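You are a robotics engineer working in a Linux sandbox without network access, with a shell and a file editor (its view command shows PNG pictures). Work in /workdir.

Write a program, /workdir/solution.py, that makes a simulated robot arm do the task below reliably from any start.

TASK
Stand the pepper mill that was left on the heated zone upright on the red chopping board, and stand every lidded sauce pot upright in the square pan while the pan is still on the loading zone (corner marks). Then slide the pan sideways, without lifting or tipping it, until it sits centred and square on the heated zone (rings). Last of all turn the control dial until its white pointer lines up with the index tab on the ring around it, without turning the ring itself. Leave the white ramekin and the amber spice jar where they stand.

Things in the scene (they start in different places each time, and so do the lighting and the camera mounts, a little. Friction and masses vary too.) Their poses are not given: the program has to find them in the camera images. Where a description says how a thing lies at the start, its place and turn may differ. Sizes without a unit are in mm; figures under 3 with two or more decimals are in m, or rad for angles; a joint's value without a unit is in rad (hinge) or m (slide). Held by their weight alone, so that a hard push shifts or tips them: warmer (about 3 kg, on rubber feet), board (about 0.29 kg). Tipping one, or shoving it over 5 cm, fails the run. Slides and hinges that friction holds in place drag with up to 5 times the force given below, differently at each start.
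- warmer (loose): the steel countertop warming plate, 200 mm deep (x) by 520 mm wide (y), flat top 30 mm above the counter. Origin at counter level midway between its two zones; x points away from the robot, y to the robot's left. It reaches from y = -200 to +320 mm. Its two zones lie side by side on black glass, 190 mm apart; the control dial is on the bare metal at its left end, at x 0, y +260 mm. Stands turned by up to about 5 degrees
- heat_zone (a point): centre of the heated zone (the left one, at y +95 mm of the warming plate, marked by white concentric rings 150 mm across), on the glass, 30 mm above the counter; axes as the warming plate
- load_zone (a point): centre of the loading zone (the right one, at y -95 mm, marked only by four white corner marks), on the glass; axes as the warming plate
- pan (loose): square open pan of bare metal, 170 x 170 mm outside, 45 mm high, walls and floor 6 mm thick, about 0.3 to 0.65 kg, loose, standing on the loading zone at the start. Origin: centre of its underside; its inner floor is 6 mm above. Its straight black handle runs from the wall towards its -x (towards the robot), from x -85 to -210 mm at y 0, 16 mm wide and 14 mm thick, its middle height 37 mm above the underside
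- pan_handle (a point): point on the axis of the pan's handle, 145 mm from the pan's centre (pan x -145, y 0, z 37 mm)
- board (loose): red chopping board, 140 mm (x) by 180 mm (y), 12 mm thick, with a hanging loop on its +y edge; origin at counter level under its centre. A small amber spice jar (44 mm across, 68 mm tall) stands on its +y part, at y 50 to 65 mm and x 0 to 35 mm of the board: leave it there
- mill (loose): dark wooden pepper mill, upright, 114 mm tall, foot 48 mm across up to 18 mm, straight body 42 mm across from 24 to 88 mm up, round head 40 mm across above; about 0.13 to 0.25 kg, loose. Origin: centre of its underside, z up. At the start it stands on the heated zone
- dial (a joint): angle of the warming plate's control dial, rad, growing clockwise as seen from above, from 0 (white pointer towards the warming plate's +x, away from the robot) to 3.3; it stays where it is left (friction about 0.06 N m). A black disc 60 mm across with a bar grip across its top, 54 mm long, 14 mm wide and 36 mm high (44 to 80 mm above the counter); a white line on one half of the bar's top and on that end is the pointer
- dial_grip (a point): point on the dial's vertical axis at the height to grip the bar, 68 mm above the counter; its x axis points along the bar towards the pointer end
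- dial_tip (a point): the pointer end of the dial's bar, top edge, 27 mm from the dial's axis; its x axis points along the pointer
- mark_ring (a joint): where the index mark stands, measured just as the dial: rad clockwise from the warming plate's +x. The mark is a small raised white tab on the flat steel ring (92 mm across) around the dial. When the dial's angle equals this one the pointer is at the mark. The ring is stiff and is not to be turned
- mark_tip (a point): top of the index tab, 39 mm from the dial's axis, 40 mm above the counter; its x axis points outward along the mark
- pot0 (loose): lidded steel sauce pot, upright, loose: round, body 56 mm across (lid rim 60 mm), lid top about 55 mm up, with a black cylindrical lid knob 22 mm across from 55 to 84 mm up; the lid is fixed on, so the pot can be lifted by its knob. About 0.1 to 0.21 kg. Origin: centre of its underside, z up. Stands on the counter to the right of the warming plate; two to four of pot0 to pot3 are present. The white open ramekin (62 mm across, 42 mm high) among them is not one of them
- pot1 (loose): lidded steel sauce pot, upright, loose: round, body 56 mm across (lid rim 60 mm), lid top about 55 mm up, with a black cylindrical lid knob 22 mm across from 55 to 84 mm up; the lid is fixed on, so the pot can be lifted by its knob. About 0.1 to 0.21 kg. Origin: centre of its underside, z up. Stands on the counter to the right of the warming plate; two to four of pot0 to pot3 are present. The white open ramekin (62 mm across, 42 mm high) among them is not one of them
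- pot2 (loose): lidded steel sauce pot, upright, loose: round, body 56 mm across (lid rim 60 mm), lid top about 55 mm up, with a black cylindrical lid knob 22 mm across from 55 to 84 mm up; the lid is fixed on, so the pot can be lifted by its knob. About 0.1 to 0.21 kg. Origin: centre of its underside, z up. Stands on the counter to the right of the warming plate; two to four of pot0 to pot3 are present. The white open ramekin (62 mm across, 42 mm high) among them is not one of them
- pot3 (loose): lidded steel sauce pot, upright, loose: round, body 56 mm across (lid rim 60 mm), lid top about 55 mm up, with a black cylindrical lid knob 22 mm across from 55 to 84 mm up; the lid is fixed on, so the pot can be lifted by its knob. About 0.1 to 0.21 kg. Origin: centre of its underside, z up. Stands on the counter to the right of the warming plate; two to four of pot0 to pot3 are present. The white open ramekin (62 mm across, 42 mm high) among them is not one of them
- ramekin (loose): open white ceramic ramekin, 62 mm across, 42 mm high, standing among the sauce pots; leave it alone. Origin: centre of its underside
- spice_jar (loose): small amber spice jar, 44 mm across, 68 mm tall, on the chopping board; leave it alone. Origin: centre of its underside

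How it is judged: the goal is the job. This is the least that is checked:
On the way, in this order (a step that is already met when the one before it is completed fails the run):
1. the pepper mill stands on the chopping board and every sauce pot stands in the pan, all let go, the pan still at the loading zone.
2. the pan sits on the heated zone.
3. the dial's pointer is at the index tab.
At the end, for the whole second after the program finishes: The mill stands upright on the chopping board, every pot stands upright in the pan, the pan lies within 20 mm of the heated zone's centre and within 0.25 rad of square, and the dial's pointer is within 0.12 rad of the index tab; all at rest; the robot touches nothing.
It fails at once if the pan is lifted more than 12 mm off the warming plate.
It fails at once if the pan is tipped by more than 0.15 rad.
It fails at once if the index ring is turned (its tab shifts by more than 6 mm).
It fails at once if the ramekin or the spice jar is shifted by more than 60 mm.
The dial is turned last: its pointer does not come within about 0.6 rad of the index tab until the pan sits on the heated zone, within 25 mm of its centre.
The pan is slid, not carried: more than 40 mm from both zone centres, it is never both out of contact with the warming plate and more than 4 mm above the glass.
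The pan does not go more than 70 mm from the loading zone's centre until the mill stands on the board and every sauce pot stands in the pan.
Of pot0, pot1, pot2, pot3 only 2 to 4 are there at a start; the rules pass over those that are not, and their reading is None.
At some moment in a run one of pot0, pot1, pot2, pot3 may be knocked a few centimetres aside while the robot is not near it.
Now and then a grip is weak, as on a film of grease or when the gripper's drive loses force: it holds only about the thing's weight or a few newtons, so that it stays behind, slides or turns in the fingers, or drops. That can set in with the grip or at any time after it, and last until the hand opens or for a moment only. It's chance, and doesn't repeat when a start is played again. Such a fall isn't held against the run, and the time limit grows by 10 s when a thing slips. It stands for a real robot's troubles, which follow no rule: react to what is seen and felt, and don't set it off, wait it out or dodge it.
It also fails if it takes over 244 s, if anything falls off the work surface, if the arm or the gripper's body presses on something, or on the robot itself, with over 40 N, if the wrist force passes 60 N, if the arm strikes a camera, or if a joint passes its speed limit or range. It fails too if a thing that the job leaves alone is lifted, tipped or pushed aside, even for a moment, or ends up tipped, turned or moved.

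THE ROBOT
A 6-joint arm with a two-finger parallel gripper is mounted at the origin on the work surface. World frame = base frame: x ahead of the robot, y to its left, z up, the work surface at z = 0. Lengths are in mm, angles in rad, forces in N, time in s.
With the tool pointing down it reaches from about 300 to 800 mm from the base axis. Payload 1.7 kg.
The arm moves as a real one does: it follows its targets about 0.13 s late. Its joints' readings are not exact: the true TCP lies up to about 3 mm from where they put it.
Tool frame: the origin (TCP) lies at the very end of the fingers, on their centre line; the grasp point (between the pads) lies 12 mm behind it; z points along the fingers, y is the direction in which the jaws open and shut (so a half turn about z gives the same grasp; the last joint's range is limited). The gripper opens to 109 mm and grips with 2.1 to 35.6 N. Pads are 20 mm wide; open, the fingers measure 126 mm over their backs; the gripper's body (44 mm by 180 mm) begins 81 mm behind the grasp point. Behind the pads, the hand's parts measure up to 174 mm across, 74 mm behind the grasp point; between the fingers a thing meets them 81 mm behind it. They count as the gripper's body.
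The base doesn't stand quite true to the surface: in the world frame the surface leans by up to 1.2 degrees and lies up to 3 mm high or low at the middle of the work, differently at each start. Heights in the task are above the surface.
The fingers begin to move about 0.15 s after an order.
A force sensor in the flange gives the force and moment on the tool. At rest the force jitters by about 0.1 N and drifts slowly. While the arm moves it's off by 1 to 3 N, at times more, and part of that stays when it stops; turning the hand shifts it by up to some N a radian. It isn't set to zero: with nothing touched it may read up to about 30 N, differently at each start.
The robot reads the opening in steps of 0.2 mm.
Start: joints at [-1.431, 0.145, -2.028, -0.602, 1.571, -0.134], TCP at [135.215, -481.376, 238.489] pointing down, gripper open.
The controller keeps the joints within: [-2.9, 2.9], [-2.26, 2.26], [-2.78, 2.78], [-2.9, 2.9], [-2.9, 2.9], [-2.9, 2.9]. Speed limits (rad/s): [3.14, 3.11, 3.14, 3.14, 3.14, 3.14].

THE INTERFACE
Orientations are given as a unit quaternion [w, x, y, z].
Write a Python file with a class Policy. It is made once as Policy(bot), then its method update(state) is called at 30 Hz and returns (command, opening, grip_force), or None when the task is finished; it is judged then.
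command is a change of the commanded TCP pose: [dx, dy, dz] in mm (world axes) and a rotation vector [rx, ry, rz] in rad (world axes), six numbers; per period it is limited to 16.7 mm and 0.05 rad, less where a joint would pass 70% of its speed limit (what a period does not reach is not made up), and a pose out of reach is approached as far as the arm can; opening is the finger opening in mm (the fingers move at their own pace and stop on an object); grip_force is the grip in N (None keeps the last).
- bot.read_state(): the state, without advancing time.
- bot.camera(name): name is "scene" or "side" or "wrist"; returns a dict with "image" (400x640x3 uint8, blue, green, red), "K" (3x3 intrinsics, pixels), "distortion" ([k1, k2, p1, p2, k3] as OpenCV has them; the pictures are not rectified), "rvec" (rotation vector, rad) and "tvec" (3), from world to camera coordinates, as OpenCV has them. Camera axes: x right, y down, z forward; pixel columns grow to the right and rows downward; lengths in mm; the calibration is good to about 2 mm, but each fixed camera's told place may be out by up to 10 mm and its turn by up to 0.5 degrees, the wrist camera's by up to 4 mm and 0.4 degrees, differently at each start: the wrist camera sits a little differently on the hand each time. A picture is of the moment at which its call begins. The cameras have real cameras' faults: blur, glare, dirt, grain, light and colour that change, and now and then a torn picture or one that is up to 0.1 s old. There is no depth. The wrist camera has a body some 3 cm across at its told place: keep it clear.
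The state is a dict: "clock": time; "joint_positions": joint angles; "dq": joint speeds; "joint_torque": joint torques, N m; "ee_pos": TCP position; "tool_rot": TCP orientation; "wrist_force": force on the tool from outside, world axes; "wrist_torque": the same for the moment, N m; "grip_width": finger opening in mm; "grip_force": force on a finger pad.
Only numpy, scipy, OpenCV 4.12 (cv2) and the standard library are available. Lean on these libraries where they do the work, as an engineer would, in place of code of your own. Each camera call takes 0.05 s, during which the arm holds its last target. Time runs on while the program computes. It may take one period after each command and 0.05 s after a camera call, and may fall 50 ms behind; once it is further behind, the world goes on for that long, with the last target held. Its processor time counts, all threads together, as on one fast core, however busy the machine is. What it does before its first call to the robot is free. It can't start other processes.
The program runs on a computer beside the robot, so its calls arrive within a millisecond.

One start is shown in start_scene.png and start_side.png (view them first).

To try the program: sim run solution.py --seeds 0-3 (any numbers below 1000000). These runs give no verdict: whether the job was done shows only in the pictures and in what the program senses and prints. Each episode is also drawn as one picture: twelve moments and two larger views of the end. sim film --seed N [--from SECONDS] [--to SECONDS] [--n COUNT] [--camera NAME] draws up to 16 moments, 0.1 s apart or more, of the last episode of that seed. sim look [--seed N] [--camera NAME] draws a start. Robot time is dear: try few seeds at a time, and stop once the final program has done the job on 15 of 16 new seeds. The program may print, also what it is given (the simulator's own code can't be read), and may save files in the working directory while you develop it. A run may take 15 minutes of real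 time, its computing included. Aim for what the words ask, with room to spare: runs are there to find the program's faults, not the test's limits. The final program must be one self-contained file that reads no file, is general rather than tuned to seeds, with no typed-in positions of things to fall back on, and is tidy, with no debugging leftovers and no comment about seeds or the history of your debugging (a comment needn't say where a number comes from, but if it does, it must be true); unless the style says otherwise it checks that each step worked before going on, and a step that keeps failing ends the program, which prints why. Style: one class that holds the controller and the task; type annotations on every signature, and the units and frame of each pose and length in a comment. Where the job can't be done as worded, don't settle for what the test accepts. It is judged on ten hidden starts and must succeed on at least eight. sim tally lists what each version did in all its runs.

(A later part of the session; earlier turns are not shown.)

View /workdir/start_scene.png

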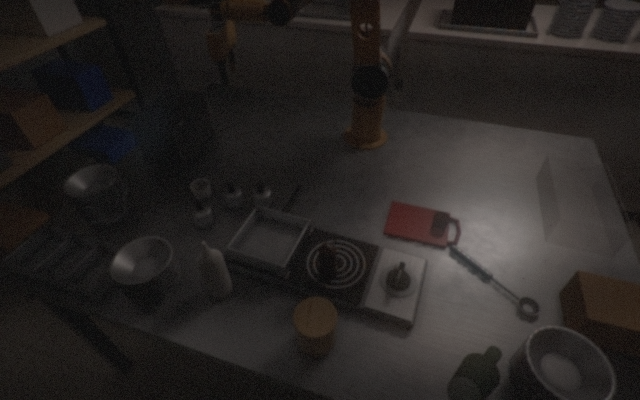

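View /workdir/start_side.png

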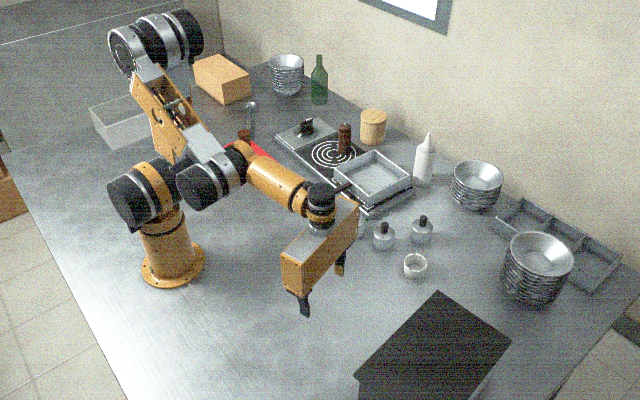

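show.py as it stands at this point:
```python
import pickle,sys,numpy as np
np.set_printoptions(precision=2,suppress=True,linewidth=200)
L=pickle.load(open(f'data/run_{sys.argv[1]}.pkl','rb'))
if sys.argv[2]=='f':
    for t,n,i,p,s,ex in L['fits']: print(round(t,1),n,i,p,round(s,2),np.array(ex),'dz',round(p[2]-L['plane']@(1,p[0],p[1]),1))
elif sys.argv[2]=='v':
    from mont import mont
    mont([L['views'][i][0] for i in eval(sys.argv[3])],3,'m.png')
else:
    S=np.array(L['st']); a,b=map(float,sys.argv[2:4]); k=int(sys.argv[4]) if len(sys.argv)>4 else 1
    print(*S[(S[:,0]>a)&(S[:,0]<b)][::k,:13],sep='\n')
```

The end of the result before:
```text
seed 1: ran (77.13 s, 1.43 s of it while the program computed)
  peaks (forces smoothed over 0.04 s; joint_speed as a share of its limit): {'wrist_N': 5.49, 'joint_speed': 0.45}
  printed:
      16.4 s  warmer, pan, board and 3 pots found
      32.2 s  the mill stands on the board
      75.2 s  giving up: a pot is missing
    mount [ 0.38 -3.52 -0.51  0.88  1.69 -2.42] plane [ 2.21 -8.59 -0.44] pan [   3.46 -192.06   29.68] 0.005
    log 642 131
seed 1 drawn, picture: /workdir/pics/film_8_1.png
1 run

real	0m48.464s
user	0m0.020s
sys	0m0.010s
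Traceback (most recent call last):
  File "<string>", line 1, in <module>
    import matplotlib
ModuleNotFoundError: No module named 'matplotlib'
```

```bash
cd /workdir; python3 show.py 642_131 f; python3 show.py 642_131 v "range(9,25)"
```

View /workdir/pics/film_8_1.png

```text
16.4 RINGS [5] [642.14 134.42  -3.33   0.  ] 0.79 [] dz 0.0
16.4 RINGS [6] [637.73 130.89  -3.39   0.  ] 0.77 [] dz -0.1
16.4 RINGS [7] [640.78 126.75  -3.23   0.  ] 0.79 [] dz 0.1
16.4 RINGS [8] [638.75 131.52  -2.96   0.  ] 0.76 [] dz 0.4
16.4 RINGS [1] [640.2  133.97  -4.73   0.  ] 0.6 [] dz -1.4
16.4 RINGS [2] [639.03 131.75  -3.99   0.  ] 0.77 [] dz -0.6
16.4 RINGS [3] [638.64 129.49  -5.22   0.  ] 0.75 [] dz -1.9
16.4 PLATE [5, 6, 7, 8] [642.14 130.53  -3.06   0.04] 0.52 [] dz 0.3
16.4 PAN [8, 2] [653.11 -61.5   27.14   0.05] 0.73 [] dz 30.5
16.4 POT [0, 1, 2] [ 355.78 -374.71    0.06    0.  ] 0.53 [0.74 0.46] dz 0.7
16.4 POT [0, 1, 2] [ 541.61 -267.68   -1.9     0.  ] 0.56 [0.74 0.49] dz 0.4
16.4 POT [0, 1, 2] [ 564.94 -376.34   -3.69    0.  ] 0.5 [0.72 0.39] dz -1.2
16.4 BOARD [3, 4] [353.39 413.49  -3.06   0.11] 0.81 [] dz -2.0
16.4 BOARD [3, 4] [353.12 413.24  -1.27   0.08] 0.71 [] dz -0.3
18.5 MILL [9] [620.44  87.67  26.83   0.04] 0.66 [] dz 30.0
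32.2 MILL [10] [357.55 378.31  10.98   0.  ] 0.8 [] dz 12.0
35.8 PAN [11, 12] [653.11 -61.34  27.41   0.04] 0.75 [] dz 30.8
37.5 POT [13] [ 541.85 -267.72   -2.31    0.  ] 0.54 [0.76 0.45] dz 0.0
37.5 POT [13] [ 564.77 -375.92   -2.47    0.  ] 0.54 [0.67 0.51] dz 0.0
37.5 POT [13] [ 317.94 -320.68   -0.4     0.  ] 0.4 [0.46 0.4 ] dz -0.0
38.9 POT [14] [ 541.76 -267.55   -2.33    0.  ] 0.63 [0.76 0.56] dz -0.0
54.7 PAN [15, 16] [653.11 -61.2   27.55   0.05] 0.74 [] dz 30.9
54.7 POT [15, 16] [689.41 -23.05  31.31   0.  ] 0.59 [0.66 0.56] dz 35.0
56.4 POT [17] [ 564.78 -376.03   -2.47    0.  ] 0.53 [0.66 0.51] dz 0.0
56.4 POT [17] [ 317.81 -320.67   -0.4     0.  ] 0.41 [0.47 0.42] dz -0.0
57.6 POT [18] [ 564.76 -375.66   -2.48    0.  ] 0.63 [0.76 0.57] dz -0.0
73.5 PAN [19, 20] [653.1  -61.25  27.55   0.04] 0.73 [] dz 30.9
73.5 POT [19, 20] [615.17 -25.79  32.37   0.  ] 0.59 [0.74 0.52] dz 35.4
73.5 POT [19, 20] [690.15 -22.77  28.74   0.  ] 0.59 [0.67 0.56] dz 32.5
75.2 POT [21] [ 316.49 -320.18   -0.4     0.  ] 0.39 [0.46 0.39] dz -0.0
Traceback (most recent call last):
  File "/workdir/show.py", line 8, in <module>
    mont([L['views'][i][0] for i in eval(sys.argv[3])],3,'m.png')
          ~~~~~~~~~~^^^
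IndexError: list index out of range
```

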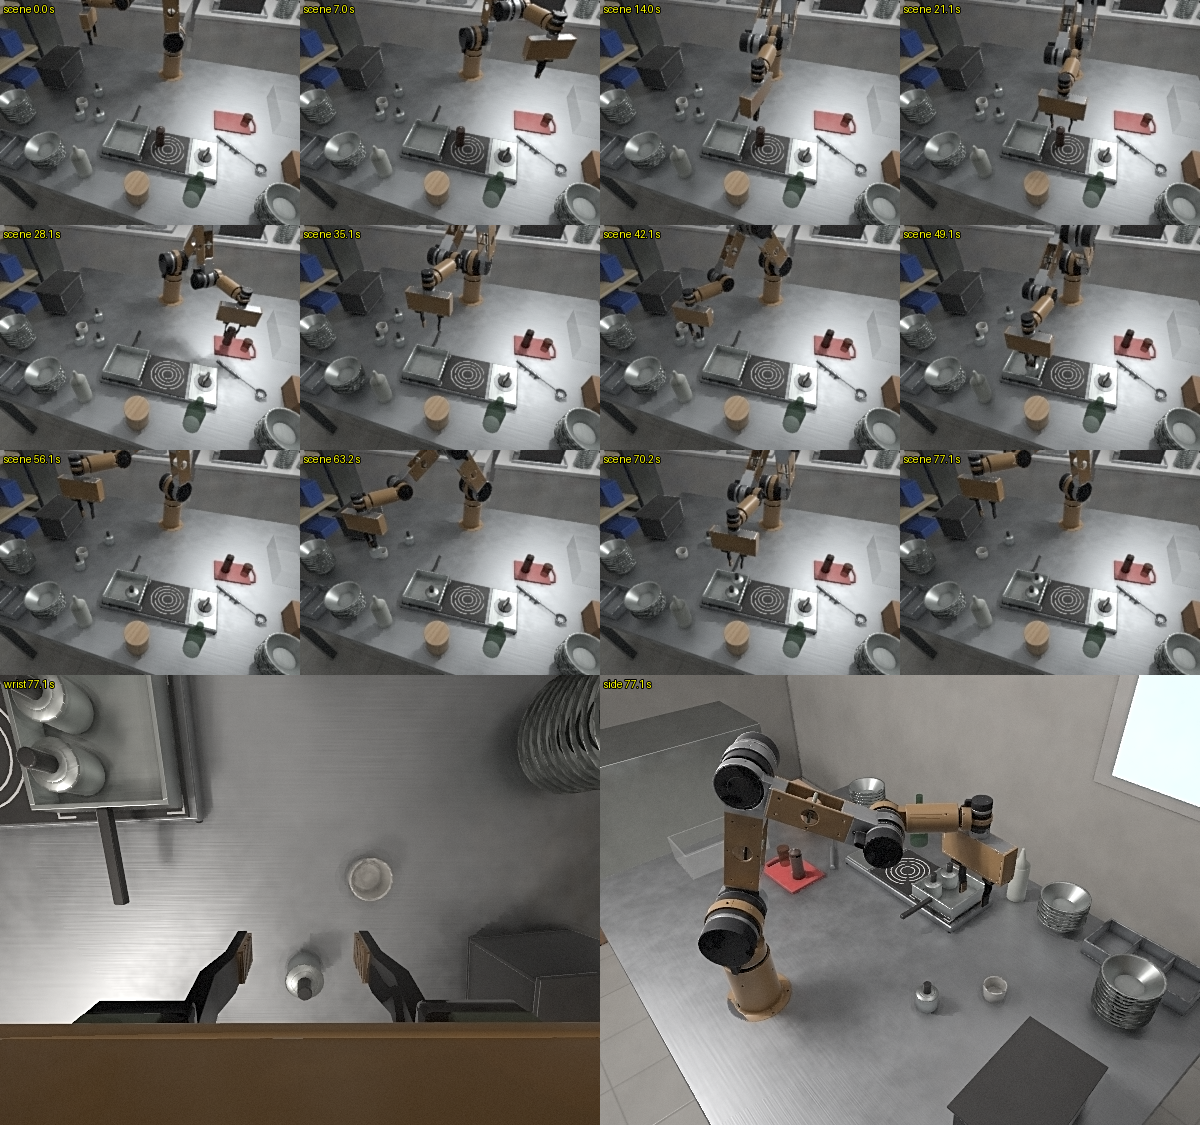

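```bash
cd /workdir; python3 show.py 642_131 39 53 4;  python3 show.py 642_131 v "[9,10,13,14,19,20]"
```

View /workdir/m.png

```text
[  39.03  475.76 -267.95  173.01    3.16    0.19   -2.85    0.      0.04    0.03   61.4     0.     46.  ]
[  39.17  485.26 -268.11  173.43    2.23   -0.07   -3.85    0.02    0.09    0.01   48.16    0.     46.  ]
[  39.3   508.04 -268.15  173.44    2.11    0.31   -3.42    0.03    0.05    0.03   46.1     0.     46.  ]
[  39.43  530.79 -267.4   171.78    3.72    0.31   -3.93    0.02    0.      0.01   45.92    0.     46.  ]
[  39.57  540.29 -266.71  170.47    3.64   -0.06   -3.82    0.03    0.01    0.01   45.92    0.     46.  ]
[  39.7   541.3  -266.99  171.28    3.38    0.13   -3.49    0.03    0.04    0.02   45.92    0.     46.  ]
[  39.83  541.46 -267.08  171.53    3.12    0.1    -3.86    0.02    0.05    0.01   45.92    0.     46.  ]
[  39.97  541.6  -267.19  171.73    3.18   -0.02   -3.86    0.03    0.02    0.01   45.92    0.     46.  ]
[  40.1   541.65 -267.21  171.79    3.11   -0.26   -3.62    0.03    0.05    0.01   45.92    0.     46.  ]
[  40.23  543.19 -268.19  170.27    3.36    1.02   -2.12    0.      0.02    0.     45.92    0.     46.  ]
[  40.37  543.13 -268.15  155.87    3.56   -0.68   -3.35    0.03    0.03    0.03   45.92    0.     46.  ]
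[  40.5   542.26 -267.61  140.03    3.89   -0.24   -3.97   -0.      0.03    0.02   45.92    0.     46.  ]
[  40.63  541.91 -267.37  133.37    3.79   -0.34   -3.64    0.02    0.03    0.02   45.92    0.     46.  ]
[  40.77  542.34 -267.76  133.69    3.82    0.14   -3.35    0.03    0.03    0.01   45.92    0.     46.  ]
[  40.9   542.21 -267.66  133.55    3.81    0.11   -3.5     0.02    0.03    0.02   45.92    0.     46.  ]
[  41.03  542.1  -267.69  133.47    4.09   -0.26   -3.42    0.03    0.02    0.04   45.92    0.     46.  ]
[  41.17  542.72 -268.08  132.33    4.29   -0.43   -2.89    0.03    0.04    0.01   45.92    0.     46.  ]
[  41.3   542.21 -267.75  122.99    4.16    0.17   -2.7     0.03    0.04    0.02   45.92    0.     46.  ]
[  41.43  541.72 -267.43  112.39    3.07   -0.15   -2.64    0.      0.03    0.01   45.92    0.     46.  ]
[  41.57  541.78 -267.48  103.31    3.6    -0.8    -2.34    0.02    0.02    0.02   45.92    0.     46.  ]
[  41.7   541.83 -267.5    94.36    3.08    0.29   -3.19    0.02    0.04    0.01   45.92    0.     46.  ]
[  41.83  541.8  -267.48   85.21    3.63   -0.38   -3.71    0.02    0.04    0.01   45.92    0.     46.  ]
[  41.97  541.77 -267.47   76.04    3.66   -0.44   -2.94    0.01    0.02    0.02   45.92    0.     46.  ]
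[  42.1   541.72 -267.43   66.87    3.13   -0.66   -2.88    0.01    0.04    0.01   45.92    0.     46.  ]
[  42.23  541.28 -267.15   58.67    3.42   -0.68   -3.35    0.01    0.05    0.01   45.92    0.     46.  ]
[  42.37  541.35 -267.21   56.97    3.65   -0.11   -3.03    0.01    0.02    0.01   45.92    0.     46.  ]
[  42.5   541.39 -267.41   57.09    3.71   -0.21   -3.43    0.01    0.04    0.02   45.92    0.      0.  ]
[  42.63  541.27 -267.66   57.08    3.5    -0.11   -3.45    0.03    0.03    0.01   42.66    0.      0.  ]
[  42.77  541.26 -267.69   57.1     3.51   -0.01   -3.6     0.02    0.04    0.02   23.91    0.      0.  ]
[  42.9   541.24 -267.72   57.09    3.56    0.11   -4.3     0.      0.02    0.02   21.33   30.      0.  ]
[  43.03  541.23 -267.71   57.08    3.47    0.11   -4.19    0.01    0.04    0.04   21.33   30.      0.  ]
[  43.17  541.51 -267.9    58.52    3.45    0.06   -5.36   -0.02   -0.02    0.02   21.33   30.      0.  ]
[  43.3   539.92 -266.87   68.84    3.69    0.87   -6.33    0.02    0.06    0.02   21.33   30.      0.  ]
[  43.43  539.78 -266.79   88.13    2.99   -0.59   -5.53    0.02    0.04    0.02   21.33   30.      0.  ]
[  43.57  540.21 -267.06  107.68    2.55   -0.22   -5.45    0.03    0.04    0.01   21.33   30.      0.  ]
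[  43.7   540.26 -267.1   126.45    3.04   -0.92   -5.52    0.02    0.06    0.01   21.33   30.      0.  ]
[  43.83  540.62 -267.33  144.6     4.05    0.38   -5.73    0.02    0.04    0.03   21.33   30.      0.  ]
[  43.97  541.39 -267.81  155.58    3.51   -0.     -4.5     0.02    0.05    0.02   21.33   30.      0.  ]
[  44.1   541.2  -267.7   156.32    3.41   -0.48   -5.5     0.01    0.05    0.01   21.33   30.      0.  ]
[  44.23  541.39 -267.82  156.57    3.27   -0.3    -5.6     0.      0.04    0.02   21.33   30.      0.  ]
[  44.37  542.33 -268.2   157.59    2.8    -0.31   -6.03    0.01    0.11    0.02   21.33   30.      0.  ]
[  44.5   550.92 -264.73  159.76    3.13    0.1    -5.42   -0.04    0.09    0.01   21.33   30.      0.  ]
[  44.63  566.29 -255.52  158.34    3.82    0.32   -4.9     0.03    0.05    0.     21.33   30.      0.  ]
[  44.77  582.5  -246.19  157.48    3.33   -0.18   -6.08    0.02    0.05    0.01   21.33   30.      0.  ]
[  44.9   598.79 -237.41  157.54    3.53   -0.43   -5.58    0.03    0.05    0.     21.33   30.      0.  ]
[  45.03  615.04 -228.62  157.54    3.69   -0.36   -6.51    0.02    0.05    0.01   21.33   30.      0.  ]
[  45.17  631.27 -219.85  157.52    3.38    0.37   -5.18    0.01    0.06    0.01   21.33   30.      0.  ]
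[  45.3   647.5  -211.06  157.49    3.77    0.29   -6.      0.03    0.04    0.01   21.33   30.      0.  ]
[  45.43  663.75 -202.29  157.48    2.38   -0.7    -4.82    0.03    0.06    0.     21.33   30.      0.  ]
[  45.57  679.85 -193.56  157.43    3.7    -1.3    -5.89    0.03    0.03    0.01   21.33   30.      0.  ]
[  45.7   692.42 -186.47  156.86    3.68   -0.71   -5.63    0.04   -0.02   -0.     21.33   30.      0.  ]
[  45.83  696.   -184.2   156.21    3.57   -0.42   -5.63    0.03    0.02    0.01   21.33   30.      0.  ]
[  45.97  696.22 -184.26  156.56    3.21   -0.27   -5.23    0.01    0.04    0.01   21.33   30.      0.  ]
[  46.1   696.24 -184.27  156.61    3.2    -0.11   -5.58    0.02    0.05   -0.     21.33   30.      0.  ]
[  46.23  696.7  -181.27  156.3     3.82   -1.08   -4.41   -0.08   -0.01    0.01   21.33   30.      0.  ]
[  46.37  694.68 -166.44  153.52    3.91   -0.67   -6.91   -0.02    0.05    0.01   21.33   30.      0.  ]
[  46.5   694.47 -147.29  155.56    2.55    0.1    -4.39    0.03    0.04    0.01   21.33   30.      0.  ]
[  46.63  693.87 -128.67  156.76    3.69   -0.92   -6.2     0.03    0.04    0.01   21.33   30.      0.  ]
[  46.77  692.88 -110.43  156.66    3.58   -1.82   -5.6     0.02    0.06    0.01   21.33   30.      0.  ]
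[ 46.9  691.97 -92.17 156.59   3.31  -0.25  -6.27   0.03   0.05   0.    21.33  30.     0.  ]
[ 47.03 691.11 -73.76 156.61   2.72  -0.15  -4.95   0.03   0.03   0.01  21.33  30.     0.  ]
[ 47.17 690.23 -55.35 156.61   3.53  -0.52  -6.39   0.03   0.05   0.01  21.33  30.     0.  ]
[ 47.3  689.36 -37.31 156.58   2.69  -0.18  -5.11   0.05   0.05   0.    21.33  30.     0.  ]
[ 47.43 688.8  -25.05 156.63   3.72  -0.48  -4.58   0.09   0.04  -0.    21.33  30.     0.  ]
[ 47.57 688.68 -22.8  156.59   3.67  -0.92  -5.24   0.     0.04   0.01  21.33  30.     0.  ]
[ 47.7  688.67 -22.78 156.57   3.66  -0.65  -5.32   0.02   0.04   0.    21.33  30.     0.  ]
[ 47.83 688.79 -22.87 156.63   3.62  -0.64  -4.97   0.01   0.06   0.    21.33  30.     0.  ]
[ 47.97 690.22 -23.05 154.82   3.87  -0.28  -3.98   0.01   0.03   0.02  21.33  30.     0.  ]
[ 48.1  689.51 -22.97 136.8    3.92  -1.41  -4.93   0.01   0.04   0.02  21.33  30.     0.  ]
[ 48.23 688.46 -22.83 115.92   3.99  -0.29  -5.42   0.02   0.04   0.01  21.33  30.     0.  ]
[ 48.37 687.78 -22.73 101.95   3.69   0.17  -6.11   0.01   0.04   0.01  21.33  30.     0.  ]
[ 48.5  688.23 -22.8   99.5    3.69   0.06  -5.07   0.02   0.04   0.    21.33  30.     0.  ]
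[ 48.63 688.49 -22.81  99.73   3.39  -0.28  -5.23   0.02   0.04   0.    21.33  30.     0.  ]
[ 48.77 688.49 -22.83  99.74   3.53  -0.13  -5.12   0.01   0.05   0.02  21.33  30.     0.  ]
[ 48.9  688.54 -22.83  99.77   3.47  -0.23  -5.16   0.02   0.06   0.02  21.33  30.     0.  ]
[ 49.03 688.94 -22.87  98.86   3.53  -0.57  -4.75   0.02   0.04   0.02  21.33  30.     0.  ]
[ 49.17 688.56 -22.84  96.42   3.77  -0.52  -4.96   0.02   0.05   0.01  21.33  30.     0.  ]
[ 49.3  688.41 -22.82  94.48   3.75  -0.38  -5.05   0.01   0.03   0.01  21.33  30.     0.  ]
[ 49.43 688.41 -22.82  92.92   3.73  -0.75  -5.5    0.04   0.04   0.02  21.33  30.     0.  ]
[ 49.57 688.39 -22.82  91.31   3.79  -0.18  -4.93   0.01   0.04   0.01  21.33  30.     0.  ]
[ 49.7  689.05 -22.89  90.76   2.72  -0.59   0.66   0.07   0.21   0.01  21.33  30.     0.  ]
[ 49.83 689.06 -22.89  90.75   2.53  -0.35   0.47   0.05   0.21   0.    21.33  30.     0.  ]
[ 49.97 689.06 -22.9   90.75   2.72  -0.31   0.71   0.06   0.22   0.01  21.33  30.    42.  ]
[ 50.1  689.03 -22.91  90.7    3.72  -0.51  -2.48   0.02   0.03   0.01  28.9    0.    42.  ]
[ 50.23 689.   -22.9   90.65   3.49  -0.64  -2.84   0.     0.02   0.01  40.94   0.    42.  ]
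[ 50.37 688.99 -22.89  90.64   3.46  -0.4   -2.63   0.02   0.03  -0.    41.97   0.    42.  ]
[ 50.5  688.57 -22.84  90.24   3.54  -0.52  -2.78   0.03   0.03   0.01  41.97   0.    42.  ]
[ 50.63 687.9  -22.77  89.64   4.08  -0.33  -2.58   0.02   0.02   0.01  41.97   0.    42.  ]
[ 50.77 684.14 -22.27  94.13   3.28  -0.57  -5.88   0.02   0.05   0.01  41.97   0.    42.  ]
[ 50.9  685.31 -22.41 122.95   4.82   1.05  -2.86   0.02   0.05   0.02  41.97   0.    42.  ]
[ 51.03 687.35 -22.69 154.83   2.14  -0.44  -2.64   0.02   0.04   0.    41.97   0.    42.  ]
[ 51.17 688.   -22.76 168.68   3.07  -0.03  -3.36   0.02   0.06   0.02  41.97   0.    42.  ]
[ 51.3  687.3  -22.68 168.71   3.31  -0.15  -4.25   0.01   0.05   0.    41.97   0.    42.  ]
[ 51.43 687.61 -22.73 169.13   3.45  -0.2   -3.82   0.03   0.05   0.01  41.97   0.    42.  ]
[ 51.57 682.24 -22.43 170.25   5.14  -0.67  -3.97   0.01  -0.05   0.01  41.97   0.    42.  ]
[ 51.7  653.25 -24.08 173.82   5.     0.02  -4.67   0.04  -0.03   0.03  41.97   0.    42.  ]
[ 51.83 610.7  -27.38 184.6    4.07  -0.25  -1.79   0.02   0.06   0.02  41.97   0.    42.  ]
[ 51.97 576.2  -30.   194.42   1.17   0.15  -2.95   0.01   0.14   0.01  41.97   0.    42.  ]
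[ 52.1  565.28 -30.93 197.63   3.5   -0.74  -3.13   0.02   0.07   0.01  41.97   0.    42.  ]
[ 52.23 564.11 -31.15 196.36   3.83  -0.39  -3.5    0.01   0.04  -0.    41.97   0.    42.  ]
[ 52.37 563.79 -31.32 195.96   4.08  -0.15  -3.3    0.02   0.03   0.03  41.97   0.    42.  ]
[ 52.5  563.54 -31.46 195.69   3.93  -0.08  -3.42   0.02   0.03   0.02  41.97   0.    42.  ]
[ 52.63 563.4  -31.55 195.53   3.79  -0.55  -3.18   0.03   0.04   0.02  41.97   0.    42.  ]
[ 52.77 563.01 -31.55 194.48   3.88  -0.1   -3.4    0.02   0.04   0.02  41.97   0.    42.  ]
[ 52.9  562.35 -31.5  192.91   3.4    0.24  -3.3    0.02   0.05   0.01  41.97   0.    42.  ]
```

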